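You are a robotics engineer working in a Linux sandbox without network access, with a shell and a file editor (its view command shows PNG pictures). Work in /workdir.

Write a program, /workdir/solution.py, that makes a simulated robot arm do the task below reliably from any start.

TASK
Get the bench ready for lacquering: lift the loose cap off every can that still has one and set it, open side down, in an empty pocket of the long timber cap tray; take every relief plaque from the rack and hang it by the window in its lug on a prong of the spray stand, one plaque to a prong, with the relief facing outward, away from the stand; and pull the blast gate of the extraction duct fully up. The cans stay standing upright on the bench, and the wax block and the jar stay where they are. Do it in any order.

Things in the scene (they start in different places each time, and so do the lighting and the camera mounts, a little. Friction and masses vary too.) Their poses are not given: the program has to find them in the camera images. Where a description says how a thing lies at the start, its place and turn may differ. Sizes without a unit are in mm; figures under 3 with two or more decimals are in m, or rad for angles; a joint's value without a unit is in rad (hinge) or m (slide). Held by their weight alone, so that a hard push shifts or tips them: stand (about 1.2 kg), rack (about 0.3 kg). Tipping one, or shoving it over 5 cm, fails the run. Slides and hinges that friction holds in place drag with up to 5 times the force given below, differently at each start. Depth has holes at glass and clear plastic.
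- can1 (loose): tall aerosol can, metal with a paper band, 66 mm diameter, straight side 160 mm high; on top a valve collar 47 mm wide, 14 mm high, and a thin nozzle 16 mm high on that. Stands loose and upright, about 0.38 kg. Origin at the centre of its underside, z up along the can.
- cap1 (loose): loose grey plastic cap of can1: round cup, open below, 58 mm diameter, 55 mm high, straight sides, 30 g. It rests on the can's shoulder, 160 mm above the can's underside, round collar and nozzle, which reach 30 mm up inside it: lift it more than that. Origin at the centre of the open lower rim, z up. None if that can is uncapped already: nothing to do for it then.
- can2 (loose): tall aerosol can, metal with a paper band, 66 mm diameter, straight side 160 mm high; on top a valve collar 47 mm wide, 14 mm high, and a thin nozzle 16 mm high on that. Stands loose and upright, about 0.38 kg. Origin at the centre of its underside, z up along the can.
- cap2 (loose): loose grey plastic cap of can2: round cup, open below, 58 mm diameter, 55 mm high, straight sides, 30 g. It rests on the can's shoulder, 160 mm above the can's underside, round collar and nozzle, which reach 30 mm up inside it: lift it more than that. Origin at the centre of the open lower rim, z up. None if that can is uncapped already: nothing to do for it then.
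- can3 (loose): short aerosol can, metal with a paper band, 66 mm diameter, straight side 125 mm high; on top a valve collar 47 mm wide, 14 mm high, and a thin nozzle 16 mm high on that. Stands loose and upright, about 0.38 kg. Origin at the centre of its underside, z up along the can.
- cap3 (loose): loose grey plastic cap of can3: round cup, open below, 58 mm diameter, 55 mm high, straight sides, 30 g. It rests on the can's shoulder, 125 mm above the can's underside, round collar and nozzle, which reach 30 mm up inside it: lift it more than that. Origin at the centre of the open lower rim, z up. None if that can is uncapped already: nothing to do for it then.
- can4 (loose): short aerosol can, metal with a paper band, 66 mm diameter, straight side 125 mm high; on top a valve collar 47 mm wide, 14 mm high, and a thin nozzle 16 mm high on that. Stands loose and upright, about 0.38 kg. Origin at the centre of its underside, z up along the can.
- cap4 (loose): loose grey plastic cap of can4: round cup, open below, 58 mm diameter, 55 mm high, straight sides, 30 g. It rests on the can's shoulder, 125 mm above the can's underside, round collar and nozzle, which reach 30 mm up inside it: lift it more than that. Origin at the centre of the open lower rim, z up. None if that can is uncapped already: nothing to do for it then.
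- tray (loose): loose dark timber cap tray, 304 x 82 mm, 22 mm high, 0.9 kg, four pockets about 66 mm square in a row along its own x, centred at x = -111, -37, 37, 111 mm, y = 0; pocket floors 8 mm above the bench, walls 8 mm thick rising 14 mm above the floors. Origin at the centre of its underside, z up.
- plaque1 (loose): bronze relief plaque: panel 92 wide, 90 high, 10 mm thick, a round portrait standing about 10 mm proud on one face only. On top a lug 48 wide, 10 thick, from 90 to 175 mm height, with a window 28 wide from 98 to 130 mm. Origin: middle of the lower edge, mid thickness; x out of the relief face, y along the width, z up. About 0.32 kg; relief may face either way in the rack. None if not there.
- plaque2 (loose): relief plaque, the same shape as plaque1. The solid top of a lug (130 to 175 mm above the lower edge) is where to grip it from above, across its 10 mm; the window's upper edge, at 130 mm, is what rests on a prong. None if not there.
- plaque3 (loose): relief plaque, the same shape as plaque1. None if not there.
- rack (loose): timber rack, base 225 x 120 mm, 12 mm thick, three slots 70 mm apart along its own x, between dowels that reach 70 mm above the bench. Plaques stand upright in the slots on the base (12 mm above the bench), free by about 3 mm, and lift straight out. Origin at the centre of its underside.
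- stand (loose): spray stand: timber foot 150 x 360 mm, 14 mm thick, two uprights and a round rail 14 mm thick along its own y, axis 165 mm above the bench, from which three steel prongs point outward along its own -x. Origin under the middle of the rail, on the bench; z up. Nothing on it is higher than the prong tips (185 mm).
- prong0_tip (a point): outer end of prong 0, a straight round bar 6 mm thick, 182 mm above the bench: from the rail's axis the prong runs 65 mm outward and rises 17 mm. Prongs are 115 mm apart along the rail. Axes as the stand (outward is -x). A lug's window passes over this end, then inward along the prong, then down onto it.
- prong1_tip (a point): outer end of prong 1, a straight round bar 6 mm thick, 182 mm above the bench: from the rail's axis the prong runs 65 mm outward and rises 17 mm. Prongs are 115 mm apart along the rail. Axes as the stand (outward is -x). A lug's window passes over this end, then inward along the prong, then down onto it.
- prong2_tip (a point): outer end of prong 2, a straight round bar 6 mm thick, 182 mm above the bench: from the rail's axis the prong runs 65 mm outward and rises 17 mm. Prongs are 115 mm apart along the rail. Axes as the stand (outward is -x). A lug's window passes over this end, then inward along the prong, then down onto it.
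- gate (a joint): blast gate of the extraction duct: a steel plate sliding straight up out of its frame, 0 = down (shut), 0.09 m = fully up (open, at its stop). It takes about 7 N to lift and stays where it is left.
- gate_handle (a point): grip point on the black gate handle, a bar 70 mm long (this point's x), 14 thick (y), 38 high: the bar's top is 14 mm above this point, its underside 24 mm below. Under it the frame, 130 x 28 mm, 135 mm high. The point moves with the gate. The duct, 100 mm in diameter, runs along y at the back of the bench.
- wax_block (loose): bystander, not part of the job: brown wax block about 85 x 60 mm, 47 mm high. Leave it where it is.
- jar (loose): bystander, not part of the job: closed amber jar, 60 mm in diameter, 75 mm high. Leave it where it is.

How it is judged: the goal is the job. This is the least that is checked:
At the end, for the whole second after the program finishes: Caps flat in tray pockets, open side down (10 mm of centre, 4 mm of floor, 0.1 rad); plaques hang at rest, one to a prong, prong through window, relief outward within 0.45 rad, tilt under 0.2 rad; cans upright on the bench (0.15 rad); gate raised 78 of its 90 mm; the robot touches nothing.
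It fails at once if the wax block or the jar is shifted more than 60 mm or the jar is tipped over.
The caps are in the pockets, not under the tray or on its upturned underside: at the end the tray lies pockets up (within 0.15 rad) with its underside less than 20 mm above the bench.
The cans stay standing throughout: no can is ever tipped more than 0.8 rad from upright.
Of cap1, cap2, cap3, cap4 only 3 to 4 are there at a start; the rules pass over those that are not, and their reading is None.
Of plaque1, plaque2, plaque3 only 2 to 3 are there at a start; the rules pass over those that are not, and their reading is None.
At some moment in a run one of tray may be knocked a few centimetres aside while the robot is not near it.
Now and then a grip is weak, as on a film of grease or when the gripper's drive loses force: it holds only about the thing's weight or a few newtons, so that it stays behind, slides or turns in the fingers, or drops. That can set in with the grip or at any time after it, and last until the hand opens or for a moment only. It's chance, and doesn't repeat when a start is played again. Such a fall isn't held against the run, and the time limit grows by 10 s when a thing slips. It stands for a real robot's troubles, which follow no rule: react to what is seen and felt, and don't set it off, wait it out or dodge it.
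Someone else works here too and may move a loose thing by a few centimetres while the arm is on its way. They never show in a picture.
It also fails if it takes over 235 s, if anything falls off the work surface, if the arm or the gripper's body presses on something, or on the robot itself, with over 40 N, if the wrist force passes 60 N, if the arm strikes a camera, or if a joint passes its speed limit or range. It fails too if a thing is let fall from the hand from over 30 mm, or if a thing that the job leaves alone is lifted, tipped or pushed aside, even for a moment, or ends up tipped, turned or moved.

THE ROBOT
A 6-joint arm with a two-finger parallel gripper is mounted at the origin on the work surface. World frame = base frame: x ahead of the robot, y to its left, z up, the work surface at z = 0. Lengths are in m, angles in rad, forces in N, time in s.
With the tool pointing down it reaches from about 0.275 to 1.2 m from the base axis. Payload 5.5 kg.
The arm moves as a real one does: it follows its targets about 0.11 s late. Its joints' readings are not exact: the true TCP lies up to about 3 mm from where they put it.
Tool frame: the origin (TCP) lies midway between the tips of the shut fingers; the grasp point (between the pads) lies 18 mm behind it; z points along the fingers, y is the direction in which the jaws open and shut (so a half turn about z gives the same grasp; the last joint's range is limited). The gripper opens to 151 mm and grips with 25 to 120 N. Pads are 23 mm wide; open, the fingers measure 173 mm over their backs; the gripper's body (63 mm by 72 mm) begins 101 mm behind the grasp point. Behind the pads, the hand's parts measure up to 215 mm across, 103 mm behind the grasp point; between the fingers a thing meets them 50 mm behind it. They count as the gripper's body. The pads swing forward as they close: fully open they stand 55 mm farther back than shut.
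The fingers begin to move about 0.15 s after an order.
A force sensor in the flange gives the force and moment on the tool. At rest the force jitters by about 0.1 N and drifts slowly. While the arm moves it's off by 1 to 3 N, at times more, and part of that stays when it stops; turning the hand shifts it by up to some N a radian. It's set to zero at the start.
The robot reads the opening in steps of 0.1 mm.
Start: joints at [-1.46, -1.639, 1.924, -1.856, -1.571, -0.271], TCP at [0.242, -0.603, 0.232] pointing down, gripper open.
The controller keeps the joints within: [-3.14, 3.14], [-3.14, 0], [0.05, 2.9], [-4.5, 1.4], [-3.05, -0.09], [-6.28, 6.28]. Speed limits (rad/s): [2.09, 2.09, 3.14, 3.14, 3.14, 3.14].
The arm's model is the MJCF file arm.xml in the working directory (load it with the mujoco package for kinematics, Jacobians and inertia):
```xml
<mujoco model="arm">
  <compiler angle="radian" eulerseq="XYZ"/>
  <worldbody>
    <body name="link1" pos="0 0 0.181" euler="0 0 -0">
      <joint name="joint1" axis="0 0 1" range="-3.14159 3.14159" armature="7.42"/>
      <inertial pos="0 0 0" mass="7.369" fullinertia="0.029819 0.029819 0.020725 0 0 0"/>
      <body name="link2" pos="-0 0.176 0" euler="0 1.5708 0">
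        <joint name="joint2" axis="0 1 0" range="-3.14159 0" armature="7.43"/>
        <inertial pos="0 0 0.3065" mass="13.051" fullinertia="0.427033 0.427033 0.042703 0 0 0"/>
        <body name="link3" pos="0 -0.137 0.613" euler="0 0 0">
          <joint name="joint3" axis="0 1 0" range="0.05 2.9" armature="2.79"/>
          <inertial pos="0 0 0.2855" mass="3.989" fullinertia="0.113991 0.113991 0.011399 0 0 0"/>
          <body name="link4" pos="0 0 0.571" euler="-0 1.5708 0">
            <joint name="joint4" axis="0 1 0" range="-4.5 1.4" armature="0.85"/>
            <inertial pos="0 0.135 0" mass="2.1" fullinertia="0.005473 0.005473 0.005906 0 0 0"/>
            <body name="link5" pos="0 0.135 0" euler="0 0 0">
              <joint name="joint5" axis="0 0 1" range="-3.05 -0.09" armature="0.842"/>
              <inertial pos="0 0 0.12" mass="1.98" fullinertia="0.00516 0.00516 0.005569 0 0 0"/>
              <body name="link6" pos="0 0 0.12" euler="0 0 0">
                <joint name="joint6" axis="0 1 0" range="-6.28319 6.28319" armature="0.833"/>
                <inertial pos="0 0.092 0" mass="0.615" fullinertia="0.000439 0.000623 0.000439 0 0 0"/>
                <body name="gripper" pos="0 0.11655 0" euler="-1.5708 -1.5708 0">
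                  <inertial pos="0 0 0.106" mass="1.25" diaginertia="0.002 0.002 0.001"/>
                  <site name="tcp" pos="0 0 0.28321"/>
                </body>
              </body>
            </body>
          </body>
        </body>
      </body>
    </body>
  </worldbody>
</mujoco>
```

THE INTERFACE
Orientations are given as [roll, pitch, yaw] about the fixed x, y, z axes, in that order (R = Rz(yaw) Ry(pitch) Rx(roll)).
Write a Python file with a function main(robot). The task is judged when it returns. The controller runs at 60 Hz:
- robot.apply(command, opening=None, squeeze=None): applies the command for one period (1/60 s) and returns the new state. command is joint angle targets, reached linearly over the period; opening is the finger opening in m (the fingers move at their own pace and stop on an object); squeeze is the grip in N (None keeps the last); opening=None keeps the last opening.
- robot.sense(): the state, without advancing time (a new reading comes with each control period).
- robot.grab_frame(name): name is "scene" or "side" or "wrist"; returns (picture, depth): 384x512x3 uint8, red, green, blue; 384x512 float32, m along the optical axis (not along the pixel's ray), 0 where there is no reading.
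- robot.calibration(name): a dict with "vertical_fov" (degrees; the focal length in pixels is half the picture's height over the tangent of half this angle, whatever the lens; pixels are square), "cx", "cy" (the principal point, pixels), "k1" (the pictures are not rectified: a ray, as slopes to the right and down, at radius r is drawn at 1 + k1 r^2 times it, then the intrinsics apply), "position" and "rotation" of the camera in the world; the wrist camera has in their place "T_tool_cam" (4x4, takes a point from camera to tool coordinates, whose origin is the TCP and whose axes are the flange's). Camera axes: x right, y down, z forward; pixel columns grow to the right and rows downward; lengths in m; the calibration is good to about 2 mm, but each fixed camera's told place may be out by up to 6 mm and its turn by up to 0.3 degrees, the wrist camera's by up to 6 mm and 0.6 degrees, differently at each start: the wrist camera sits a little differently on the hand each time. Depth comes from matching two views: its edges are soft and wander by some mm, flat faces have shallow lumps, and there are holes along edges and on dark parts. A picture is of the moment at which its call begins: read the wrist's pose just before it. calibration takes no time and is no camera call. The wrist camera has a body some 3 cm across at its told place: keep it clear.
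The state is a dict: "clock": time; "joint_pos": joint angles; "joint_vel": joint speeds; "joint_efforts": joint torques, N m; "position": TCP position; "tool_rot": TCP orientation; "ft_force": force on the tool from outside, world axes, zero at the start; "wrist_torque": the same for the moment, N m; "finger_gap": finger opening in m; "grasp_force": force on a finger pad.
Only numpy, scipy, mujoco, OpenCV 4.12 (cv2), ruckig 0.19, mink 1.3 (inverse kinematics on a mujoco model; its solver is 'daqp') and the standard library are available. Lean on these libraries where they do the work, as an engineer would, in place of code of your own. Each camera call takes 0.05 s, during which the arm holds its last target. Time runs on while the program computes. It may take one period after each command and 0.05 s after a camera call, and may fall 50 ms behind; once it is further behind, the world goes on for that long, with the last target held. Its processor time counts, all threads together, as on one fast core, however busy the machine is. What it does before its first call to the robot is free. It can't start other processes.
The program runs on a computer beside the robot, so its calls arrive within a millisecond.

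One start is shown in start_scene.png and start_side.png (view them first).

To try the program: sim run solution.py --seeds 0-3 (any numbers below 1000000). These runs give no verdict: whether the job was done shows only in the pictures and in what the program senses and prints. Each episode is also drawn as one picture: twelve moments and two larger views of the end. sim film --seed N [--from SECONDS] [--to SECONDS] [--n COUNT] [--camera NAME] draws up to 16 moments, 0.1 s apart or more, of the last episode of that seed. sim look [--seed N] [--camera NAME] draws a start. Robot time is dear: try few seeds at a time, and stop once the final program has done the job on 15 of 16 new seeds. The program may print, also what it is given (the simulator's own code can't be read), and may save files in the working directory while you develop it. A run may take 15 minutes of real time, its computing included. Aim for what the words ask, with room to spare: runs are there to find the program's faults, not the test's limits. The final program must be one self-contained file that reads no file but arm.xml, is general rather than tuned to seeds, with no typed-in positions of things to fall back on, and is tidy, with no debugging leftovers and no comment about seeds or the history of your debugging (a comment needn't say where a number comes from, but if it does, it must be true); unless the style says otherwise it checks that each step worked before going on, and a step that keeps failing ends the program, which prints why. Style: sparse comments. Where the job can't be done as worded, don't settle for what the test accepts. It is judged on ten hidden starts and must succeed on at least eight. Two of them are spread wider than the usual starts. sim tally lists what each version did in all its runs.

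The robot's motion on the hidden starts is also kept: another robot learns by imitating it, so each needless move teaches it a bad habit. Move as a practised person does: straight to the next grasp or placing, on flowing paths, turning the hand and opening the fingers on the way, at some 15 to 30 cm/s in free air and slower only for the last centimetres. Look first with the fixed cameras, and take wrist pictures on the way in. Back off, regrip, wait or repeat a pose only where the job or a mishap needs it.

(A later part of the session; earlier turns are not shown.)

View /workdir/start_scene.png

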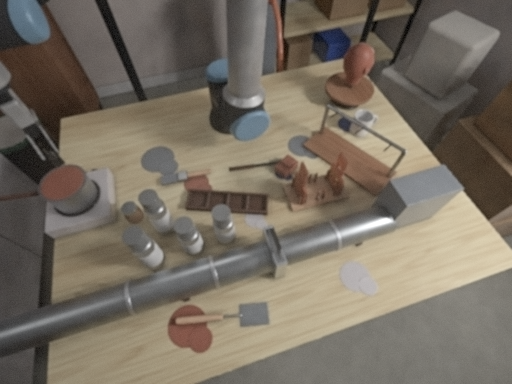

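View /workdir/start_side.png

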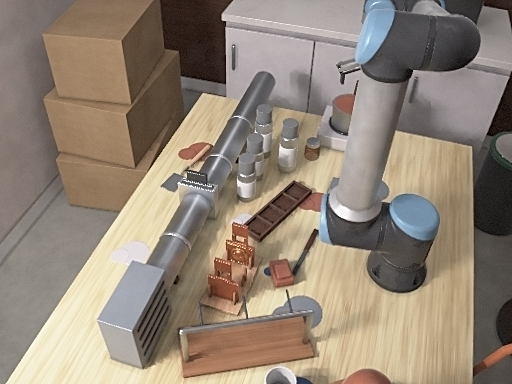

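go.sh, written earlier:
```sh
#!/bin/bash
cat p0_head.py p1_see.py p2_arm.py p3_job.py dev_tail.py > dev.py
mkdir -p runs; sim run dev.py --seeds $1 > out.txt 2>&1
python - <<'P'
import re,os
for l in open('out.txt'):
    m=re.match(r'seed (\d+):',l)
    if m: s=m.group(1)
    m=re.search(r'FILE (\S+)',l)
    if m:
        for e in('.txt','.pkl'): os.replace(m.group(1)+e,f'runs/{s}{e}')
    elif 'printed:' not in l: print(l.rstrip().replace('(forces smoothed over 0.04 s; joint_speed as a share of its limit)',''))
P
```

```bash
cd /workdir && wc -l p*.py && cat p0_head.py p1_see.py
```

```bash
cd /workdir && cat p2_arm.py; cat go.sh ed.py dev_tail.py capinj.txt plinj.txt tailchk.txt
```

```bash
cd /workdir && head -c 29000 p3_job.py
```

```bash
cd /workdir && tail -c +29001 p3_job.py
```

```text
   57 p0_head.py
  569 p1_see.py
  319 p2_arm.py
  708 p3_job.py
    6 pl.py
 1659 total
"""Get the bench ready for lacquering: caps into the tray, plaques onto the stand, blast gate up."""
from dataclasses import dataclass

import cv2
import mujoco
import numpy as np
import ruckig
from scipy.spatial import cKDTree
from scipy.spatial.transform import Rotation

cv2.setNumThreads(1)

DT = 1 / 60
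CAP_R, CAP_H, CAN_R = 0.029, 0.055, 0.033
POCKETS, POCKET_FLOOR, TRAY_H = (-0.111, -0.037, 0.037, 0.111), 0.008, 0.022
PLAQUE_H, WINDOW_TOP, RACK_BASE = 0.175, 0.130, 0.012
PRONGS, PRONG_LEN, PRONG_RISE, RAIL_Z = (-0.115, 0.0, 0.115), 0.065, 0.017, 0.165
SLOTS, LUG_TOP = (-0.07, 0.0, 0.07), RACK_BASE + PLAQUE_H
HANDLE_UP = 0.266       # height of the handle's top with the gate at its stop, measured with the wrist camera
LINK_FACE_X = 0.0208    # tool x of the finger links' flat faces, measured with the wrist camera


class Failure(Exception):
    pass


def wrap(angle, period=2 * np.pi):
    return (angle + period / 2) % period - period / 2


def rot(rpy):
    return Rotation.from_euler("xyz", rpy).as_matrix()


def heading(yaw):
    return np.array([np.cos(yaw), np.sin(yaw)])


def to_local(pose, xy):
    c, s = heading(pose[2])
    return (np.asarray(xy)[..., :2] - pose[:2]) @ np.array([[c, -s], [s, c]])


def to_world(pose, xy):
    c, s = heading(pose[2])
    return np.asarray(xy) @ np.array([[c, s], [-s, c]]) + pose[:2]


def box(xs, ys, zs):
    return np.array(np.meshgrid(xs, ys, zs), float).reshape(3, -1).T


def dist(a, b):
    d = np.asarray(a)[..., :2] - np.asarray(b)[..., :2]
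    return np.hypot(d[..., 0], d[..., 1])


# ---------------------------------------------------------------- cameras

def bench_plane(points):
    near = points[np.abs(points[:, 2]) < 0.02]
    if len(near) < 300:
        return np.zeros(3)
    basis = np.c_[near[:, :2], np.ones(len(near))]
    plane = np.array([0, 0, np.percentile(near[:, 2], 35)])
    for band in (0.007, 0.005, 0.004, 0.003):
        keep = np.abs(near[:, 2] - basis @ plane) < band
        plane = np.linalg.lstsq(basis[keep], near[keep, 2], rcond=None)[0]
    return plane


class View:
    """A picture as world points, levelled on the bench. Steep marks walls and smeared depth edges."""

    def __init__(self, points, colour, steep, pixel, eye, hand):
        self.points, self.colour, self.steep, self.pixel = points, colour, steep, pixel
        self.z, self.eye, self.hand = points[:, 2], eye, hand

    def part(self, keep):
        keep = np.flatnonzero(keep)
        return View(self.points[keep], self.colour[keep], self.steep[keep], self.pixel[keep], self.eye, self.hand)

    def image(self, values):
        image = np.zeros(384 * 512, np.float32)
        image[self.pixel] = values
        return image.reshape(384, 512)

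    def near(self, xy, radius, low=-1.0, high=1.0):
        dx, dy = self.points[:, 0] - float(xy[0]), self.points[:, 1] - float(xy[1])
        return self.part((dx * dx + dy * dy < radius ** 2) & (self.z > low) & (self.z < high))

    def in_tool(self):
        return (self.points - self.hand[0]) @ self.hand[1]

    def redness(self):
        colour = self.colour.astype(np.float32)
        return (colour[:, 0] - colour[:, 1]) / (colour[:, 0] + 10)

    def saturation(self):
        colour = self.colour.astype(np.float32)
        return (colour[:, 0] - colour[:, 2]) / (colour[:, 0] + 10)

    def __add__(self, other):
        return View(np.r_[self.points, other.points], np.r_[self.colour, other.colour],
                    np.r_[self.steep, other.steep], np.r_[self.pixel, other.pixel], self.eye, self.hand)

    def __len__(self):
        return len(self.z)


class Camera:
    def __init__(self, robot, name):
        self.robot, self.name = robot, name
        cal = robot.calibration(name)
        self.focal = 192 / np.tan(np.radians(cal["vertical_fov"]) / 2)
        u, v = np.meshgrid(np.arange(512), np.arange(384))
        x, y = (u - cal["cx"]) / self.focal, (v - cal["cy"]) / self.focal
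        drawn = np.linspace(0, 1.2, 200)
        radius = drawn * (1 + cal["k1"] * drawn ** 2)
        scale = np.interp(np.hypot(x, y), radius, 1 / (1 + cal["k1"] * drawn ** 2))
        self.rays = np.dstack([x * scale, y * scale, np.ones_like(x)]).reshape(-1, 3).astype(np.float32)
        if name == "wrist":
            mount = np.array(cal["T_tool_cam"])
            self.turn, self.place = mount[:3, :3], mount[:3, 3]
        else:
            self.turn, self.place = rot(cal["rotation"]), np.array(cal["position"])

    def cloud(self, depth):
        return (self.rays * depth.reshape(-1, 1)) @ self.turn.T.astype(np.float32) + self.place.astype(np.float32)

    def steepness(self, depth):
        kernel = np.ones((3, 3), np.uint8)
        span = cv2.dilate(depth, kernel) - cv2.erode(np.where(depth > 0, depth, np.float32(9)), kernel)
        return (span * float(self.focal) > 7 * depth).ravel()

    def calibrate_on_hand(self):
        """Shift the told wrist mount so that the open hand appears where it is."""
        state = self.robot.sense()
        depth = self.robot.grab_frame(self.name)[1]
        points = self.cloud(depth)[depth.ravel() > 0]
        tool = rot(state["tool_rot"])
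        a, b, _ = bench_plane(points[::7] @ tool.T + state["position"])
        x, y, z = (points @ Rotation.from_rotvec(tool.T @ [-b, a, 0]).as_matrix().T).T
        links = (np.abs(z + 0.135) < 0.008) & (np.abs(np.abs(y) - 0.06) < 0.02) & (x > 0.008)
        ahead = np.median(x[links]) - LINK_FACE_X if links.any() else 0
        pads = (np.abs(z + 0.077) < 0.013) & (np.abs(x - ahead) < 0.006) & (np.abs(np.abs(y) - 0.075) < 0.015)
        if min((pads & (y > 0)).sum(), (pads & (y < 0)).sum(), links.sum()) < 20:
            raise Failure("the wrist camera does not show the open hand")
        middle = (np.median(y[pads & (y > 0)]) + np.median(y[pads & (y < 0)])) / 2
        self.place = self.place - [ahead, middle, 0]
        DBG('cal', ahead, middle, (pads & (y > 0)).sum(), (pads & (y < 0)).sum())

    def look(self):
        state = self.robot.sense()
        colour, depth = self.robot.grab_frame(self.name)
        points, eye, tcp = self.cloud(depth), self.place, np.array(state["position"])
        tool = rot(state["tool_rot"])
        if self.name == "wrist":
            x, y, z = np.abs(points[:, 0]), np.abs(points[:, 1]), points[:, 2]
            half_gap = state["finger_gap"] / 2
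            pads = (x < 0.017) & (y > half_gap - 0.001) & (y < half_gap + 0.03) & (z < 0)
            own = pads | ((x < 0.03) & (y < half_gap + 0.045) & (z < np.where(y > half_gap + 0.002, -0.03, -0.065)))
            points, eye = points @ tool.T.astype(np.float32) + tcp.astype(np.float32), tool @ eye + tcp
            pivot = tcp
        else:
            own = (points[:, 2] > 0.3) | ((dist(points, tcp) < 0.09) & (points[:, 2] > tcp[2] - 0.01))
            pivot = np.zeros(3)
        seen = depth.ravel() > 0
        own = cv2.dilate((own & seen).astype(np.uint8).reshape(depth.shape), np.ones((5, 5), np.uint8))
        keep = np.flatnonzero(seen & (own.ravel() == 0) & (points[:, 2] > -0.025))
        points = points[keep]
        a, b, c = bench_plane(points[::23])
        level = Rotation.from_rotvec([-b, a, 0]).as_matrix()
        shift = pivot - level @ pivot - [0, 0, a * pivot[0] + b * pivot[1] + c]
        points = points @ level.T.astype(np.float32) + shift.astype(np.float32)
        return View(points, colour.reshape(-1, 3)[keep], self.steepness(depth)[keep], keep, eye, (tcp, tool))


# ---------------------------------------------------------------- finding things

class Grid:
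    """Top-down raster of the bench."""
    CELL, ORIGIN, SHAPE = 0.004, np.array([-0.2, -0.9]), (330, 450)

    @classmethod
    def index(cls, xy):
        cells = np.rint((np.asarray(xy)[..., :2] - cls.ORIGIN) / cls.CELL).astype(np.int32)
        return np.clip(cells[..., 0], 0, cls.SHAPE[0] - 1), np.clip(cells[..., 1], 0, cls.SHAPE[1] - 1)

    @classmethod
    def place(cls, cell):
        return np.asarray(cell) * cls.CELL + cls.ORIGIN

    @classmethod
    def tops(cls, points):
        top = np.zeros(cls.SHAPE, np.float32)
        np.maximum.at(top, cls.index(points), points[:, 2].astype(np.float32))
        return top

    @classmethod
    def disc(cls, radius):
        n = int(radius / cls.CELL + 0.5)
        return (np.hypot(*np.mgrid[-n:n + 1, -n:n + 1]) * cls.CELL <= radius + 1e-6).astype(np.uint8)

    @classmethod
    def draw(cls, image, a, b, radius, value):
        (i, j), (k, m) = cls.index(a), cls.index(b)
        cv2.line(image, (int(j), int(i)), (int(m), int(k)), float(value), max(1, round(2 * radius / cls.CELL)))


class Shape:
    """Plan-view template made of boxes (x, y, length, width, value), fitted to points that carry a value."""

    def __init__(self, boxes):
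        self.half = np.array([max(abs(b[k]) + b[k + 2] / 2 for b in boxes) for k in (0, 1)]) + 0.03
        self.half = np.ceil(self.half / Grid.CELL) * Grid.CELL
        x, y = np.meshgrid(*(np.arange(-h, h + 1e-6, 0.0005) for h in self.half), indexing="ij")
        image = np.zeros(x.shape, np.float32)
        for cx, cy, length, width, value in boxes:
            image[(np.abs(x - cx) < length / 2 + 1e-6) & (np.abs(y - cy) < width / 2 + 1e-6)] = value
        self.image = cv2.GaussianBlur(image, (0, 0), 5)
        self.coarse = np.ascontiguousarray(cv2.GaussianBlur(image, (0, 0), 6)[::8, ::8])

    def at(self, local):
        cells = ((local + self.half) / 0.0005).astype(np.float32).reshape(-1, local.shape[-2], 2)
        return cv2.remap(self.image, cells[..., 1], cells[..., 0], cv2.INTER_LINEAR).reshape(local.shape[:-1])

    def search(self, xy, value, centre, reach, yaws):
        half = self.half + np.ceil(reach / Grid.CELL) * Grid.CELL
        size = np.rint(2 * half / Grid.CELL).astype(int) + 1
        best = (-np.inf, None)
        for yaw in yaws:
            frame = np.r_[centre[:2], yaw]
            cells = np.rint((to_local(frame, xy) + half) / Grid.CELL).astype(int)
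            inside = (cells[:, 0] >= 0) & (cells[:, 1] >= 0) & (cells[:, 0] < size[0]) & (cells[:, 1] < size[1])
            flat = cells[inside, 0] * size[1] + cells[inside, 1]
            count = np.bincount(flat, minlength=size.prod()).reshape(size)
            mean = np.bincount(flat, value[inside], size.prod()).reshape(size) / np.maximum(count, 1)
            score = (2 * cv2.matchTemplate(mean.astype(np.float32), self.coarse, cv2.TM_CCORR)
                     - cv2.matchTemplate((count > 0).astype(np.float32), self.coarse ** 2, cv2.TM_CCORR))
            peak = np.array(np.unravel_index(score.argmax(), score.shape))
            if score.max() > best[0]:
                best = (score.max(), np.r_[to_world(frame, peak * Grid.CELL - half + self.half), yaw])
        return best[1]

    def refine(self, xy, value, pose):
        inside = np.flatnonzero((np.abs(to_local(pose, xy)) < self.half - 0.015).all(1))
        inside = inside[::len(inside) // 4000 + 1]
        if len(inside) == 0:
            return pose
        xy, value, pose = xy[inside], value[inside], np.array(pose)
        grid = np.mgrid[-1:2, -1:2].reshape(2, -1).T
        for step in (0.003, 0.002, 0.0012, 0.0007, 0.0004):
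            turns = np.array([-1, 0, 1]) * step / (self.half.max() - 0.03) * 1.5
            local = np.array([to_local(pose + [0, 0, turn], xy) for turn in turns], np.float32)
            model = self.at(local[:, None] - (grid * step).astype(np.float32)[None, :, None])
            t, k = np.unravel_index(((2 * value - model) * model).sum(-1).argmax(), (3, 9))
            pose[2] += turns[t]
            pose[:2] = to_world(pose, grid[k] * step)
        return pose

    def fit(self, xy, value, centre, reach, yaws, most=15000):
        skip = len(xy) // most + 1
        return self.refine(xy, value, self.search(xy[::skip], value[::skip], centre, reach, yaws))


TRAY = Shape([(0, 0, 0.304, 0.082, TRAY_H)] + [(x, 0, 0.066, 0.066, POCKET_FLOOR) for x in POCKETS])
TRAY_OUTLINE = Shape([(0, 0, 0.304, 0.082, 1)])
STAND = Shape([(0, 0, 0.014, 0.33, 0.7)] + [(-0.036, y, 0.058, 0.008, 1) for y in PRONGS])
STAND_FOOT = Shape([(0, 0, 0.15, 0.36, 0.014)])
HANDLE = Shape([(0, 0, 0.070, 0.014, 1)])


@dataclass(eq=False)
class Can:
    xy: np.ndarray
    top: float
    capped: bool


@dataclass(eq=False)
class Plaque:
    pose: np.ndarray    # top of the lug: x, y and the direction of one face
    relief: float = 0   # evidence that this face carries the relief


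def peaks(score, floor, spacing, most):
    found, score = [], score.copy()
    while len(found) < most and score.max() > floor:
        found.append(Grid.place(np.unravel_index(score.argmax(), score.shape)))
        Grid.draw(score, found[-1], found[-1], spacing, 0)
    return found


def cover(mask, radius):
    """Share of a disc round each cell that the mask fills."""
    disc = Grid.disc(radius).astype(np.float32)
    share = np.zeros(mask.shape, np.float32)
    x, y, w, h = cv2.boundingRect(mask.astype(np.uint8))
    box = np.s_[max(y - len(disc), 0):y + h + len(disc), max(x - len(disc), 0):x + w + len(disc)]
    share[box] = cv2.filter2D(mask[box].astype(np.float32), -1, disc / disc.sum())
    return share


def in_reach(view):
    radius = dist(view.points, (0, 0))
    return view.part((radius > 0.26) & (radius < 1.0) & (view.points[:, 0] > -0.15))


def slender(view):
    """The view without what is both tall and wide."""
    tall = cv2.morphologyEx(Grid.tops(view.points[view.z > 0.14]), cv2.MORPH_CLOSE, Grid.disc(0.006)) > 0
    bulky = cv2.morphologyEx(tall.astype(np.uint8), cv2.MORPH_OPEN, Grid.disc(0.02))
    return view.part(cv2.dilate(bulky, Grid.disc(0.024))[Grid.index(view.points)] == 0)


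def find_duct(view):
    """x of the duct's axis."""
    x = view.points[(np.abs(view.z - 0.11) < 0.02) & ~view.steep, 0]
    counts, edges = np.histogram(x, np.arange(0.2, 1.1, 0.005))
    middle = edges[np.convolve(counts, np.ones(15), "same").argmax()]
    return float(np.mean(np.percentile(x[np.abs(x - middle) < 0.06], [5, 95])))


def find_cans(view):
    grey = view.part((view.z > 0.11) & (view.z < 0.24) & (view.saturation() < 0.25) & ~view.steep)
    high = cv2.morphologyEx(Grid.tops(grey.points), cv2.MORPH_CLOSE, Grid.disc(0.008)) > 0
    outer, inner = Grid.disc(0.056).sum(), Grid.disc(0.042).sum()
    ring = (cover(high, 0.056) * outer - cover(high, 0.042) * inner) / (outer - inner)
    cans = []
    for xy in peaks(cover(high, 0.032) - 1.5 * ring, 0.4, 0.06, 4):
        top = float(np.percentile(grey.near(xy, 0.025).z, 70))
        xy = grey.near(xy, 0.04, top - 0.008).points[:, :2].mean(0).astype(float)
        rim = np.percentile(view.near(xy, 0.026, top - 0.03).z, 30)
        cans.append(Can(xy, top, top + rim > 0.345))
    return cans


def measure_can(view, can):
    """The can near its last known place, from a wrist view; None unless its whole top shows."""
    tops = view.near(can.xy, 0.10, can.top - 0.016, can.top + 0.016)
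    tops = tops.part(~tops.steep & (tops.saturation() < 0.25))
    spots = peaks(cover(Grid.tops(tops.points) > 0, 0.026), 0.6, 0.06, 3)
    if not spots:
        return None
    xy = min(spots, key=lambda spot: dist(spot, can.xy))
    top = float(np.median(tops.near(xy, 0.024).z))
    lid = view.near(xy, 0.042, top - 0.004, top + 0.004).points[:, :2]
    xy, radius = fit_disc(lid)
    if not 0.019 < radius < 0.034 or dist(xy, can.xy) > 0.07:
        return None
    nozzle = len(view.near(xy, 0.012, top + 0.004)) > 8
    return Can(xy, top, radius > 0.0255 and top > 0.17 and not nozzle)


def fit_disc(xy):
    """Centre and radius of a filled disc of points; radius 0 if it is cut off."""
    if len(xy) < 60:
        return np.zeros(2), 0.0
    hull = cv2.convexHull((xy * 1000).astype(np.float32))
    m = cv2.moments(hull)
    centre = np.array([m["m10"], m["m01"]]) / max(m["m00"], 1)
    radius = np.sqrt(m["m00"] / np.pi)
    whole = cv2.pointPolygonTest(hull, tuple(centre), True) > radius - 3.5
    return centre / 1000, radius / 1000 * whole


def find_lugs(view):
    bronze = view.part((view.z > 0.15) & (view.z < 0.205) & (view.redness() > 0.2))
    density = np.zeros(Grid.SHAPE, np.float32)
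    np.add.at(density, Grid.index(bronze.points), 1)
    density = cv2.GaussianBlur(density, (0, 0), 2.5)
    spots = peaks(density, max(0.25 * density.max(), 0.15), 0.045, 3)
    lugs = [bronze.near(xy, 0.033).points[:, :2].mean(0).astype(float) for xy in spots]
    return [xy for xy in lugs if any(0 < dist(xy, other) < 0.165 for other in lugs)]


def find_rack(view, lugs, yaw):
    """Of the rack places that put the lugs in slots, the one that covers the most of its raised base."""
    def raised(pose):
        inside = (np.abs(to_local(pose, base.points)) < [0.112, 0.06]).all(1)
        return np.mean(np.abs(base.z[inside] - RACK_BASE) < 0.006) if inside.any() else 0

    base = view.near(lugs[0], 0.22, high=0.02)
    options = [np.r_[lugs[0] - slot * heading(yaw), yaw] for slot in SLOTS]
    return max(options, key=lambda pose: raised(pose) - (np.abs(to_local(pose, lugs)[:, 0]).max() > 0.1))


def measure_plaques(view, centre):
    """The plaques that stand in the rack, from a wrist view."""
    view = view.near(centre, 0.26, 0.02, 0.2)
    bronze = view.part(view.redness() > 0.15)
    tops = bronze.part((np.abs(bronze.z - LUG_TOP) < 0.007) & ~bronze.steep)
    plaques = []
    for xy in peaks(cover(Grid.tops(tops.points) > 0, 0.026), 0.09, 0.05, 3):
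        lug = bronze.near(xy, 0.04, 0.165).points[:, :2]
        (x, y), (a, b), angle = cv2.minAreaRect(lug * 1000)
        if not (38 < max(a, b) < 60 and min(a, b) < 24):
            continue
        pose = np.array([x / 1000, y / 1000, np.radians(angle) + (np.pi / 2 if a > b else 0)])
        face = tops.near(pose, 0.032).points[:, :2]
        edge = bronze.near(pose, 0.05, RACK_BASE + 0.087, RACK_BASE + 0.094).points[:, :2]
        out, along = to_local(pose, np.r_[face, edge]).T
        keep = np.abs(out) < 0.008
        slope, offset = np.polyfit(along[keep], out[keep], 1)
        pose = np.r_[to_world(pose, [offset, np.mean(np.percentile(along[:len(face)], [2, 98]))]), pose[2] - slope]
        plaques.append(Plaque(pose, relief_evidence(view, pose)))
    return plaques


def relief_evidence(view, pose):
    """From an oblique view: up to 1 if the portrait faces along the pose's heading, down to -1 if against it."""
    eye = to_local(pose, view.eye)[0]
    view = view.near(pose, 0.025, RACK_BASE + 0.03, RACK_BASE + 0.17)
    out, along = to_local(pose, view.points).T
    out, height = out * np.sign(eye), view.z - RACK_BASE
    front = (np.abs(along) < 0.013) & (out > 0) & (out < 0.019)
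    lug, portrait = out[front & (height > 0.14)], out[front & (height > 0.048) & (height < 0.066)]
    if not 0.03 < abs(eye) < 0.2 or min(len(lug), len(portrait)) < 12:
        return 0.0
    return float(np.sign(eye) * np.clip((np.median(portrait) - np.median(lug) - 0.0026) / 0.002, -1, 1))


def find_tray(views, stand):
    xy, dark = [], []
    for view in views:
        low = view.part((view.z < 0.032) & (np.abs(to_local(stand, view.points) + [0.03, 0]) > [0.09, 0.2]).any(1))
        shade = low.colour[:, 1] / np.median(low.colour[:, 1])
        xy.append(low.points[:, :2])
        dark.append(np.clip((0.85 - shade) / 0.3, 0, 1) * np.clip(low.z / 0.008, 0, 1))
    xy, dark = np.concatenate(xy), np.concatenate(dark)
    return TRAY_OUTLINE.fit(xy, dark, np.median(xy, axis=0), 0.6, np.arange(0, np.pi, 0.08), len(xy))


def measure_tray(view, tray):
    """The tray near its last known place, from a wrist view; None if too little of it shows."""
    low = view.near(tray, 0.24, high=0.028)
    low = low.part(~low.steep)
    xy, height = low.points[:, :2], np.clip(low.z, 0, TRAY_H)
    if len(low) < 2000:
        return None

    def agreement(pose):
        model = TRAY.at(to_local(pose, xy[::len(xy) // 20000 + 1]))
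        on = model > 0.005
        return np.corrcoef(model[on], height[::len(xy) // 20000 + 1][on])[0, 1] if on.sum() > 500 else 0.0

    pose = TRAY.refine(xy, height, tray)
    if agreement(pose) < 0.75:
        pose = TRAY.fit(xy, height, tray, 0.06, tray[2] + np.arange(-6, 7) * 0.06)
    DBG('tray', pose, agreement(pose))
    return pose if agreement(pose) > 0.6 else None


def rail_points(view):
    return view.points[(np.abs(view.z - 0.171) < 0.019) & (view.redness() < 0.13), :2]


def find_stand(view):
    """The foot gives the place of the stand; the rail lies behind the foot's middle."""
    low = view.part((view.z < 0.03) & ~view.steep)
    foot = STAND_FOOT.fit(low.points[:, :2], np.minimum(low.z, 0.016), np.median(low.points, axis=0), 0.6,
                          np.arange(0, np.pi, 0.08), len(low))
    across, along = to_local(foot, rail_points(slender(view))).T
    across = across[(np.abs(across) < 0.07) & (np.abs(along) < 0.15)]
    if len(across) < 30:
        raise Failure("the stand is not to be seen")
    behind = np.median(across)
    return np.r_[to_world(foot, [behind, 0]), foot[2] + (np.pi if behind < 0 else 0)]


def measure_stand(view, stand):
    """The stand near its last known place, from a wrist view; None unless the rail and a prong show."""
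    view = view.near(stand, 0.24, 0.163, 0.19)
    rail = rail_points(view)
    ones = np.ones(len(rail))
    if len(rail) < 200:
        return None

    def supported(pose):
        out, along = to_local(pose, rail).T
        between = (np.abs(out + 0.046) < 0.018) & (np.abs(along) < 0.15)
        on_prong = np.sum(between & (np.abs(wrap(along, PRONGS[2])) < 0.005))
        beside = (np.abs(out) < 0.03) & (np.abs(along) < 0.15)
        on_rail = np.sum(beside & (np.abs(out) < 0.008))
        DBG('stand', pose, on_prong, between.sum(), on_rail, beside.sum())
        return on_prong > max(25, 0.6 * between.sum()) and on_rail > max(200, 0.6 * beside.sum())

    pose = STAND.refine(rail, ones, stand)
    if not supported(pose):
        pose = STAND.fit(rail, ones, stand, 0.052, stand[2] + np.arange(-6, 7) * 0.06)
        return pose if supported(pose) else None
    return pose


def find_handle(view, duct_x):
    top = view.points[(np.abs(view.points[:, 0] - duct_x) < 0.04) & (view.z > 0.16) & ~view.steep]
    if len(top) < 8:
        raise Failure("the gate handle is not to be seen")
    counts, edges = np.histogram(top[:, 1], np.arange(-1, 1, 0.02))
    top = top[np.abs(top[:, 1] - edges[counts.argmax()] - 0.01) < 0.025]
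    return np.array([duct_x, np.median(top[:, 1]), 0.0]), float(np.percentile(top[:, 2], 85))


def measure_handle(view, handle):
    view = view.near(handle, 0.06, 0.155, HANDLE_UP + 0.02)
    flat = view.z[~view.steep]
    if len(flat) < 60:
        raise Failure("the wrist camera does not show the gate handle")
    top = float(np.percentile(flat, 75))
    xy = view.points[view.z > top - 0.008, :2]
    return HANDLE.fit(xy, np.ones(len(xy)), handle, 0.03, handle[2] + np.array([-0.1, 0, 0.1])), top


def cap_seated(view, xy):
    """Whether a cap stands level on the floor of the pocket at xy."""
    top = view.near(xy, 0.018, 0.03, 0.11).z
    if len(top) < 100:
        return False
    low, high = np.percentile(top, [10, 90])
    DBG('seated', low, high)
    return abs((low + high) / 2 - POCKET_FLOOR - CAP_H) < 0.003 and high - low < 0.004


class Sight:
    """The camera's rays round a place."""

    def __init__(self, view, centre):
        rays, self.eye = view.points - view.eye, view.eye
        reach = np.linalg.norm(rays, axis=1)
        toward = rays @ (centre - view.eye) > 0.93 * reach * np.linalg.norm(centre - view.eye)
        self.rays = cKDTree(rays[toward] / reach[toward, None], balanced_tree=False)
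        self.reach = np.r_[reach[toward], 0]

    def beyond(self, points):
        """How far the camera saw past each point; negative where it is hidden."""
        span = np.linalg.norm(points - self.eye, axis=1)
        nearest = self.rays.query((points - self.eye) / span[:, None], 5, distance_upper_bound=0.007)[1]
        return self.reach[nearest].min(1) - span


def sort_cap_ends(view, turn, place):
    """A lying cap's turn and place with the closed end as its top, and whether this view could tell."""
    ahead = (view.eye - place) @ turn[:, 2] + CAP_H / 2
    if abs(turn[2, 2]) > 0.5 or abs(ahead) < 0.075:
        return turn, place, abs(turn[2, 2]) > 0.5
    end = box(*[np.linspace(-0.012, 0.012, 7)] * 2, [0 if ahead > 0 else -CAP_H]) @ turn.T + place
    beyond = np.median(Sight(view, place).beyond(end))
    DBG('!! ends', ahead, beyond)
    if beyond < -0.02:
        return turn, place, False
    if (beyond > 0.012) == (ahead > 0):
        return turn * [1, -1, -1], place - CAP_H * turn[:, 2], True
    return turn, place, True


class Solid:
    """A thing's surface as points, origin in the middle of its top, for finding it in any attitude."""

    def __init__(self, surface, outline, turns, depths):
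        self.surface, self.outline, self.turns, self.depths = surface, outline, turns, depths
        self.middle = surface.mean(0)
        self.tree = cKDTree(surface)

    def settle(self, points, turn, place, rounds):
        for limit in np.geomspace(0.4 / rounds, 0.004, rounds):
            gap, nearest = self.tree.query((points - place) @ turn, distance_upper_bound=limit)
            close = np.isfinite(gap)
            if close.sum() < 10:
                break
            seen, model = points[close], self.surface[nearest[close]]
            turn = Rotation.align_vectors(seen - seen.mean(0), model - model.mean(0))[0].as_matrix()
            place = seen.mean(0) - turn @ model.mean(0)
        return turn, place

    def fit(self, view, points, starts=None):
        """Score, turn and place: explain the points, and stay out of space the camera saw through."""
        points = points[::len(points) // 500 + 1].astype(float)
        centre = points.mean(0)
        aim = (centre - view.eye) / np.linalg.norm(centre - view.eye)
        if starts is None:
            axes = np.linalg.svd(points - centre, full_matrices=False)[2][::-1].T
            turns = axes * np.linalg.det(axes) @ self.turns if self is PLAQUE else self.turns
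            starts = [(turn, centre + depth * aim - turn @ self.middle) for turn in turns for depth in self.depths]
        sight = Sight(view, centre)

        def judged(turn, place):
            explained = np.mean(self.tree.query((points - place) @ turn, distance_upper_bound=0.003)[0] < 1)
            model = self.surface[::7] @ turn.T + place
            return explained - 2 * np.mean((sight.beyond(model) > 0.005) | (model[:, 2] < -0.004)), turn, place

        rough = sorted((judged(*self.settle(points[::3], *start, 14)) for start in starts), key=lambda fit: -fit[0])
        fine = sorted((judged(*self.settle(points, *fit[1:], 40)) for fit in rough[:6]), key=lambda fit: -fit[0])
        DBG('solid', len(points), [(round(s, 2), t[:, 2].round(2), t[:, 0].round(1)) for s, t, _ in fine[:3]], fine[0][2])
        return fine[0]


def make_cap():
    ring = np.array([heading(angle) for angle in np.linspace(0, 2 * np.pi, 84, endpoint=False)])
    outside = [np.c_[CAP_R * ring, np.full(84, z)] for z in np.linspace(0.003 - CAP_H, -0.001, 25)]
    inside = [np.c_[0.0245 * ring, np.full(84, z)] for z in np.linspace(0.003 - CAP_H, -0.012, 20)]
    disc = box(*[np.arange(-0.028, 0.029, 0.002)] * 2, [0])
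    top, ceiling = disc[dist(disc, (0, 0)) < CAP_R - 0.001], disc[dist(disc, (0, 0)) < 0.024] - [0, 0, 0.012]
    outline = np.vstack([np.c_[CAP_R * ring[::7], np.full(12, z)] for z in (-CAP_H, 0)])
    starts = rot(np.r_[box([0, np.pi], [0], [0]), box(np.arange(1, 4) * np.pi / 4, [0], np.arange(8) * np.pi / 4)])
    return Solid(np.vstack([*outside, *inside, top, ceiling]), outline, starts, (0.008, 0.024))


def make_plaque():
    x, y, z = (grid := box(np.arange(-7, 16, 2), np.arange(-47, 48, 2), np.arange(-1, 177, 2))).T

    def inside(x, y, z):
        plate = np.where(z < 90, np.abs(y) <= 46, (np.abs(y) <= 24) & ~((np.abs(y) < 14) & (z > 98) & (z < 130)))
        proud = 5 + np.clip((32 - np.hypot(y, z - 45)) * 0.5, 0, 8)
        return plate & (z >= 0) & (z <= 175) & (x >= -5) & (x <= proud)

    buried = np.all([inside(*(grid + step).T) for step in np.r_[np.eye(3), -np.eye(3)] * 2], axis=0)
    surface = grid[inside(x, y, z) & ~buried] / 1000 - [0, 0, PLAQUE_H]
    outline = np.r_[box([-0.005, 0.005], np.linspace(-0.046, 0.046, 9), [-PLAQUE_H, -0.13, -0.085]),
                    box([0.014], [-0.015, 0.015], [-0.15]), box([0], [-0.024, 0.024], [-0.04, 0])]
    return Solid(surface, outline, rot(box(np.arange(12) * np.pi / 6, [0], [0, np.pi])), (0.006,))


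CAP, PLAQUE = make_cap(), make_plaque()
```

```text
# ---------------------------------------------------------------- arm and hand
# A pose is x, y, z, yaw, pitch, roll, with pitch and roll counted from pointing straight down.

FAST = 0.27
TURN_LENGTH = np.array([0.16, 0.35, 0.35])  # metres of path that a radian of yaw, pitch and roll counts as
DOWN = np.diag([1.0, -1.0, -1.0])
MODEL = mujoco.MjModel.from_xml_path("arm.xml")


class Slipped(Exception):
    pass


def tool_frame(pose):
    return rot(np.asarray(pose)[..., :2:-1] + [np.pi, 0, 0])


def placed(poses, points):
    poses = np.atleast_2d(poses)
    return points @ tool_frame(poses).transpose(0, 2, 1) + poses[:, None, :3]


def upright(xy, z, yaw):
    return np.array([xy[0], xy[1], z, yaw, 0, 0])


def raised(pose, height):
    return pose + [0, 0, height, 0, 0, 0]


def leg_length(step):
    return max(np.linalg.norm(step[:3]), np.abs(TURN_LENGTH * step[3:]).max())


def pad_setback(gap):
    return 0.08 - np.sqrt(0.08 ** 2 - (gap / 2) ** 2)


def hand_points(gap):
    """Points on the outside of the hand, camera and wrist, in the tool frame."""
    half, tip = gap / 2, -pad_setback(gap)
    finger = [box([-0.011, 0, 0.011], [half + 0.002, half + 0.011], [tip, tip - 0.018, tip - 0.036]),
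              box([-0.012, 0, 0.012], [half + 0.022], [tip - 0.047])]
    for y, z in np.linspace([half + 0.033, tip - 0.058], [0.038, -0.15], 4):
        finger.append(box([-0.02, -0.007, 0.007, 0.02], [y, y - 0.014], [z]))
    finger = np.vstack(finger)
    ring = np.array([heading(angle) for angle in np.arange(12) * np.pi / 6])
    wrist = [np.c_[radius * ring, np.full(12, z)]
             for radius, z in ((0.045, -0.22), (0.055, -0.28), (0.06, -0.35), (0.07, -0.42))]
    return np.vstack([finger, finger * [1, -1, 1], *wrist,
                      box([-0.03, 0.03], [-0.036, -0.012, 0.012, 0.036], [-0.135, -0.18]),
                      box([0.06, 0.105], [-0.008, 0.034], [-0.2, -0.245])])


@dataclass
class Hold:
    """A thing in the hand: its axes and the middle of its top, in the tool frame."""
    solid: Solid
    turn: np.ndarray
    place: np.ndarray
    gap: float
    regular: bool = True    # gripped from straight above

    def points(self):
        return self.solid.outline @ self.turn.T + self.place


class Leg:
    """A straight, jerk-limited displacement."""

    def __init__(self, step, speed=FAST, accel=0.8):
        self.step, self.clock, length = step, 0.0, max(leg_length(step), 1e-6)
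        limits, profile = ruckig.InputParameter(1), ruckig.Trajectory(1)
        limits.target_position = [length]
        limits.max_velocity, limits.max_acceleration, limits.max_jerk = [speed], [accel], [6 * accel]
        ruckig.Ruckig(1).calculate(limits, profile)
        self.duration = profile.duration
        self.times = np.linspace(0, self.duration, int(self.duration / DT) * 2 + 3)
        self.left = np.array([1 - profile.at_time(t)[0][0] / length for t in self.times])

    def ahead(self, later=0.0):
        """What is still to go, so much later."""
        return np.multiply.outer(np.interp(self.clock + later, self.times, self.left), self.step)


class Arm:
    """Moves the tool along overlapping legs."""

    def __init__(self, robot):
        self.robot, self.data = robot, mujoco.MjData(MODEL)
        self.state = robot.sense()
        self.q = np.array(self.state["joint_pos"])
        self.pose = np.r_[self.state["position"], self.state["tool_rot"][2], 0, 0]
        self.goal = self.pose.copy()
        self.legs, self.forces = [], [np.zeros(3)]
        self.opening, self.squeeze, self.held_gap = self.state["finger_gap"], 30, None

    def solve(self, pose, q):
        data, want, jac = self.data, tool_frame(pose), np.zeros((6, 6))
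        for _ in range(20):
            data.qpos[:] = q
            mujoco.mj_kinematics(MODEL, data)
            mujoco.mj_comPos(MODEL, data)
            turn = Rotation.from_matrix(want @ data.site_xmat[0].reshape(3, 3).T).as_rotvec()
            error = np.r_[pose[:3] - data.site_xpos[0], turn]
            if np.abs(error).max() < 1e-5:
                break
            mujoco.mj_jacSite(MODEL, data, jac[:3], jac[3:], 0)
            q = q + np.linalg.solve(jac.T @ jac + 1e-6 * np.eye(6), jac.T @ error)
        return q

    def can_reach(self, pose, heights):
        """Whether the joints have room at a tilted pose and the wrist clears the base and the obstacles."""
        q = self.q
        for between in np.linspace(self.pose, pose, 6)[1:]:
            q = self.solve(between, q)
        joints = self.data.xpos
        elbow = joints[3] + 0.78 * (joints[2] - joints[1])
        upper_arm = np.r_[np.linspace([0, 0, 0], joints[1], 4), np.linspace(joints[2], elbow, 12)]
        hand = np.linspace(joints[6], pose[:3], 6)
        return (np.all(q > [-3, -3, 0.3, -4.3, -2.6, -6]) and np.all(q < [3, -0.2, 2.7, 1.2, -0.55, 6])
                and cKDTree(upper_arm).query(np.r_[joints[5:6], hand])[0].min() > 0.19
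                and all(heights.highest(joint, 0.07) < joint[2] - 0.08 for joint in joints[4:7]))

    def tick(self):
        for leg in self.legs:
            leg.clock += DT
        self.legs = [leg for leg in self.legs if leg.clock < leg.duration]
        self.pose = self.goal - sum(leg.ahead() for leg in self.legs)
        self.q = self.solve(self.pose, self.q)
        self.state = self.robot.apply(self.q, self.opening, self.squeeze)
        self.forces = self.forces[-11:] + [np.array(self.state["ft_force"])]
        if self.held_gap is not None and self.state["finger_gap"] < self.held_gap - 0.005:
            self.held_gap = None
            raise Slipped

    def weak(self):
        return self.held_gap is not None and self.state["grasp_force"] < 0.6 * self.squeeze

    def force(self, samples):
        return np.mean(self.forces[-samples:], axis=0)

    def add(self, leg):
        self.legs.append(leg)
        self.goal = self.goal + leg.step

    def push(self, target, speed=FAST, accel=0.8):
        """Start a leg to the target, on top of those still running."""
        self.add(Leg(target - self.goal, speed, accel))

    def run(self, blend=0.0, guard=None):
        """Follow the legs until blend metres are left. False if the guard stopped the arm."""
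        while self.legs and leg_length(self.goal - self.pose) > blend:
            self.tick()
            if guard and guard():
                self.legs, self.goal = [], self.pose.copy()
                self.push(np.r_[self.state["position"], self.pose[3:]], 0.3, 8.0)
                return False
        return True

    def move(self, target, speed=FAST, blend=0.0, guard=None):
        self.push(target, speed)
        return self.run(blend, guard)

    def brake(self):
        velocity = sum((leg.ahead() - leg.ahead(DT) for leg in self.legs), np.zeros(6)) / DT
        self.legs, self.goal = [], self.pose.copy()
        for share in np.linspace(1, 0, 9)[1:]:
            self.goal = self.goal + share * velocity * DT
            self.tick()

    def wait(self, seconds, guard=None):
        for _ in range(round(seconds / DT)):
            self.tick()
            if guard and guard():
                return False
        return True

    def contact(self, vertical, sideways=np.inf):
        """A guard that fires when the force has changed by more than these amounts."""
        base = self.force(10)

        def guard():
            change = self.force(2) - base
            return change[2] > vertical or np.hypot(*change[:2]) > sideways or change[2] < -2 * vertical
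        return guard

    def grip(self, width, squeeze):
        """Close on a thing of this width; True if it is there."""
        self.opening, self.squeeze, gaps = 0.0, squeeze, []
        while len(gaps) < 90 and (len(gaps) < 16 or gaps[-5] - gaps[-1] > 0.0003):
            self.tick()
            gaps.append(self.state["finger_gap"])
        DBG('grip', gaps[-1], self.state['grasp_force'])
        if abs(gaps[-1] - width + 0.001) > 0.005:
            self.release(width + 0.022)
            return False
        self.held_gap = gaps[-1]
        return True

    def release(self, gap):
        self.held_gap, self.opening = None, gap
        self.wait(1.0, lambda: self.state["finger_gap"] > gap - 0.003)

    def nearest_yaw(self, yaw, period=2 * np.pi):
        """The equivalent yaw that takes the least turning within the last joint's range."""
        options = wrap(yaw, period) + period * np.arange(-2, 3)
        options = options[np.abs(options) < 4.9]
        return options[np.abs(options - self.goal[3]).argmin()]

    def pose_for(self, hold, turn, place):
        """The hand pose that puts the held thing at this turn and place."""
        tool = turn @ hold.turn.T
        roll, pitch, yaw = Rotation.from_matrix(tool).as_euler("xyz")
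        return np.r_[place - tool @ hold.place, self.nearest_yaw(yaw), pitch, wrap(roll - np.pi)]


class Heights:
    """Heights of the obstacles on the bench."""

    def __init__(self, tops):
        self.grown = [tops] + [cv2.dilate(tops, Grid.disc(cells * Grid.CELL)) for cells in (1, 2, 3)]

    def highest(self, xy, radius):
        return self.grown[3][Grid.index(xy[:2] + box(*[np.linspace(-radius, radius, 7)] * 2, [0])[:, :2])].max()

    def clearance(self, poses, points):
        """Sideways room round the tool's points at each pose, up to 12 mm; negative if there is none."""
        world = placed(poses, points)
        cells = Grid.index(world)
        return (np.sum([(tops[cells] < world[..., 2] - 0.002).all(1) for tops in self.grown], axis=0) - 1) * Grid.CELL

    def route(self, start, end, points):
        """The lowest heights for the two ends of a straight crossing that clears everything."""
        share = np.linspace(0, 1, int(leg_length(end - start) / 0.014) + 2)
        world = placed(start + share[:, None] * (end - start), points)
        short = (self.grown[3][Grid.index(world)] + 0.025 - world[..., 2]).max(1)
        first = max(short[0], 0) + np.arange(0, 0.3, 0.005)
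        last = np.maximum(((short[1:] - first[:, None] * (1 - share[1:])) / share[1:]).max(1), 0)
        first, last = start[2] + first, end[2] + last
        length = first + last + np.hypot(dist(start, end), last - first)
        best = (length + 3 * np.maximum(first, last)).argmin()
        return first[best], last[best]

    def plan(self, start, end, points, rise):
        """Legs up, across and down, overlapped as far as the obstacles allow."""
        first, last = raised(start, rise), end.copy()
        first[2], last[2] = self.route(first, last, points)
        up, across, down = legs = Leg(first - start), Leg(last - first), Leg(end - last)

        def clear():
            times = np.arange(0, max(leg.duration - leg.clock for leg in legs), 0.05)
            poses = end - sum(leg.ahead(times) for leg in legs)
            aside = [dist(poses, pose) + 0.05 * np.abs(poses[:, 3:] - pose[3:]).sum(1) for pose in (start, end)]
            poses = poses[np.minimum(*aside) > 0.002]
            if len(poses) == 0:
                return True
            world = placed(poses, points)
            return (poses[0, 2] > start[2] + rise - 0.015
                    and (self.grown[2][Grid.index(world)] + 0.018 < world[..., 2]).all())

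        down.clock = -up.duration - across.duration
        for leg, before in ((across, up), (down, across)):
            for overlap in (0.5, 0.42, 0.34, 0.26, 0.18):
                leg.clock = before.clock - before.duration + min(overlap, 0.6 * before.duration)
                if clear():
                    break
        return legs


def check_hold(view, hold):
    """Correct the hold for any sliding and turning in the fingers."""
    tcp, tool = view.hand
    if hold.regular and check_top_face(view.near(tcp, 0.07, tcp[2] - 0.03), hold):
        return
    pivot = np.array([0, 0, -0.015])
    view = view.near(tcp, 0.2)
    seen = view.part(~view.steep & (view.z > tcp[2] - (0.11 if hold.solid is PLAQUE else 0.045))).in_tool()
    reach = np.linalg.norm(hold.points() - pivot, axis=1).max() + 0.01
    seen = seen[(np.linalg.norm(seen - pivot, axis=1) < reach) & (np.abs(seen[:, 1]) < hold.gap)]
    if len(seen) > 100:
        points = seen @ tool.T + tcp
        score, turn, place = hold.solid.fit(view, points, [(tool @ hold.turn, tcp + tool @ hold.place)])
        if score < 0.65:
            starts = [(tool @ swing @ hold.turn, tcp + tool @ (pivot + swing @ (hold.place - pivot)) - [0, 0, slide])
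                      for swing in rot(box([0], np.arange(-3, 4) * 0.3, [0])) for slide in (0, 0.02)]
            score, turn, place = hold.solid.fit(view, points, starts)
        DBG('!! refit', score, Rotation.from_matrix(tool.T @ turn @ hold.turn.T).as_rotvec(), (place - tcp) @ tool - hold.place)
        if score > 0.55:
            turn = tool.T @ turn
            before, after = (np.arctan2(axes[0, 2], -axes[2, 2]) for axes in (hold.turn, turn))
            hold.turn = rot([0, before - after, 0]) @ hold.turn
            hold.place = np.where([True, False, True], (place - tcp) @ tool, hold.place)


def check_top_face(view, hold):
    """Correct the hold from the top face between the fingers; False if that does not show plainly."""
    half_length = CAP_R if hold.solid is CAP else 0.024
    axes = np.c_[np.cross([0, -1, 0], hold.turn[:, 2]), [0, -1, 0], hold.turn[:, 2]]
    x, y, z = ((view.part(~view.steep).in_tool() - hold.place) @ axes).T
    middle = (np.abs(y) < 0.003) & (np.abs(x) < half_length + 0.015) & (z > -0.04) & (z < 0.02)
    face = middle & (np.abs(x) < 0.021)
    for _ in range(2):
        if face.sum() < 30 or np.ptp(x[face]) < 0.025:
            DBG('!! hold unseen')
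            return False
        slope, drop = np.polyfit(x[face], z[face], 1)
        face = middle & (np.abs(z - slope * x - drop) < 0.003)
    if face.sum() < 0.6 * middle.sum():
        DBG('!! hold unclear')
        return False
    centre = np.percentile(x[face], 99) - (half_length - 0.0015) / np.hypot(1, slope)
    DBG('hold' if max(abs(drop), abs(centre)) < .004 and abs(slope) < .04 else '!! hold', slope, drop, centre, face.sum(), middle.sum())
    hold.place = hold.place + axes @ [centre, 0, drop + slope * centre]
    if abs(slope) > 0.04:
        hold.turn = rot([0, np.arctan(slope), 0]) @ hold.turn
    return True


#!/bin/bash
cat p0_head.py p1_see.py p2_arm.py p3_job.py dev_tail.py > dev.py
echo "$2" >> dev.py
mkdir -p runs; sim run dev.py --seeds $1 > out.txt 2>&1
python - <<'P'
import re,os
for l in open('out.txt'):
    m=re.match(r'seed (\d+):',l)
    if m: s=m.group(1)
    m=re.search(r'FILE (\S+)',l)
    if m:
        for e in('.txt','.pkl'): os.replace(m.group(1)+e,f'runs/{s}{e}')
        print(''.join('    '+x[:170].rstrip()+'\n' for x in open(f'runs/{s}.txt') if '!!' in x),end='')
    elif 'printed:' not in l: print(l.rstrip().replace('(forces smoothed over 0.04 s; joint_speed as a share of its limit)',''))
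P
class F:
    def __init__(s,f): s.f=f;s.s=open(f).read()
    def rep(s,a,b):
        assert a in s.s,a
        s.s=s.s.replace(a,b)
    def between(s,a,b,new):
        i=s.s.index(a);j=s.s.index(b,i) if b else len(s.s);s.s=s.s[:i]+new+s.s[j:]
    def __enter__(s): return s
    def __exit__(s,t,*a):
        if t is None: open(s.f,'w').write(s.s)


import pickle as _pk, time as _tm, traceback as _tb
_R=None
INJECT={};SALT=0
np.set_printoptions(precision=4,suppress=True,linewidth=250,legacy='1.25')
def DBG(*a):
    l=' '.join(('%.4f'%x if isinstance(x,(float,np.floating)) else str(x)) for x in a)
    if _R: _R.txt.write('%.2f '%_R.t+l+'\n');_R.txt.flush()
    else: print(l)
class _Rec:
    def __init__(s,r):
        s.r=r;s.t=0;fn='runs/r_%d'%_tm.time_ns();print('FILE',fn,flush=True)
        s.txt=open(fn+'.txt','w');s.f=open(fn+'.pkl','wb');s.weak=None;s.last=0;s.n={};s.drop=None;s.t0=None;s.rng=np.random.default_rng(int(abs(r.calibration('scene')['position'][0])*1e7)+SALT)
        s.plan={k:(s.rng.integers(1,3),s.rng.uniform(*v)) for k,v in INJECT.items()}
    def put(s,*x): _pk.dump(x,s.f);s.f.flush()
    def sense(s): return s.r.sense()
    def calibration(s,n):
        c=s.r.calibration(n);s.put('cal',n,c);return c
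    def grab_frame(s,n):
        st=s.r.sense();f=s.r.grab_frame(n);s.put('fr',n,st,f);s.t=st['clock'];return f
    def apply(s,q,o=None,sq=None):
        oo=o
        if s.drop and s.t>s.drop:
            if o!=0 or s.t>s.drop+.3: s.drop=None
            else: oo=.075 if sq==30 else .03
        t=s.r.apply(q,oo,sq)
        if o==0 and s.last<=1<t['grasp_force'] and not s.drop:
            s.n[sq]=s.n.get(sq,0)+1
            if sq in s.plan and s.plan[sq][0]==s.n[sq]: s.drop=s.t+s.plan[sq][1];DBG('!! INJECT at',s.drop)
        s.t=t['clock'];g=t['grasp_force']
        s.put('log',np.r_[t['clock'],t['position'],t['tool_rot'],t['ft_force'],t['finger_gap'],g,t['wrist_torque'],o,sq])
        if s.weak is None and o==0 and s.last>.6*sq>=g: s.weak=s.t;DBG('!! weak on',t['position'])
        elif s.weak and (g>.6*sq or o!=0 or g==0): DBG('!! weak off',s.t-s.weak,g,t['finger_gap']);s.weak=None
        s.last=g;return t
_main=main
def main(robot):
    global _R
    _R=_Rec(robot)
    try: _main(_R)
    except Exception: print(_tb.format_exc()[-700:])
INJECT={30:(0.8,2.0)}
Job.do_plaques=Job.do_gate=lambda s:None
_u=Job.take_cap
def _t(s,c):
    if len(s.bench.filled)>=_R.plan[30][0]: raise Failure('TEST OK')
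    return _u(s,c)
Job.take_cap=_t
INJECT={45:(0.7,2.6)}
Job.do_caps=Job.do_gate=lambda s:None
_u=Job.take_plaque
def _t(s):
    if len(s.bench.hung)>=_R.plan[45][0]: raise Failure('TEST OK')
    return _u(s)
Job.take_plaque=_t
_g=Job.do_gate
def _gg(s):
    _g(s)
    for _ in range(6): s.wrist.look();s.arm.wait(.07)
    s.side.look()
Job.do_gate=_gg
```

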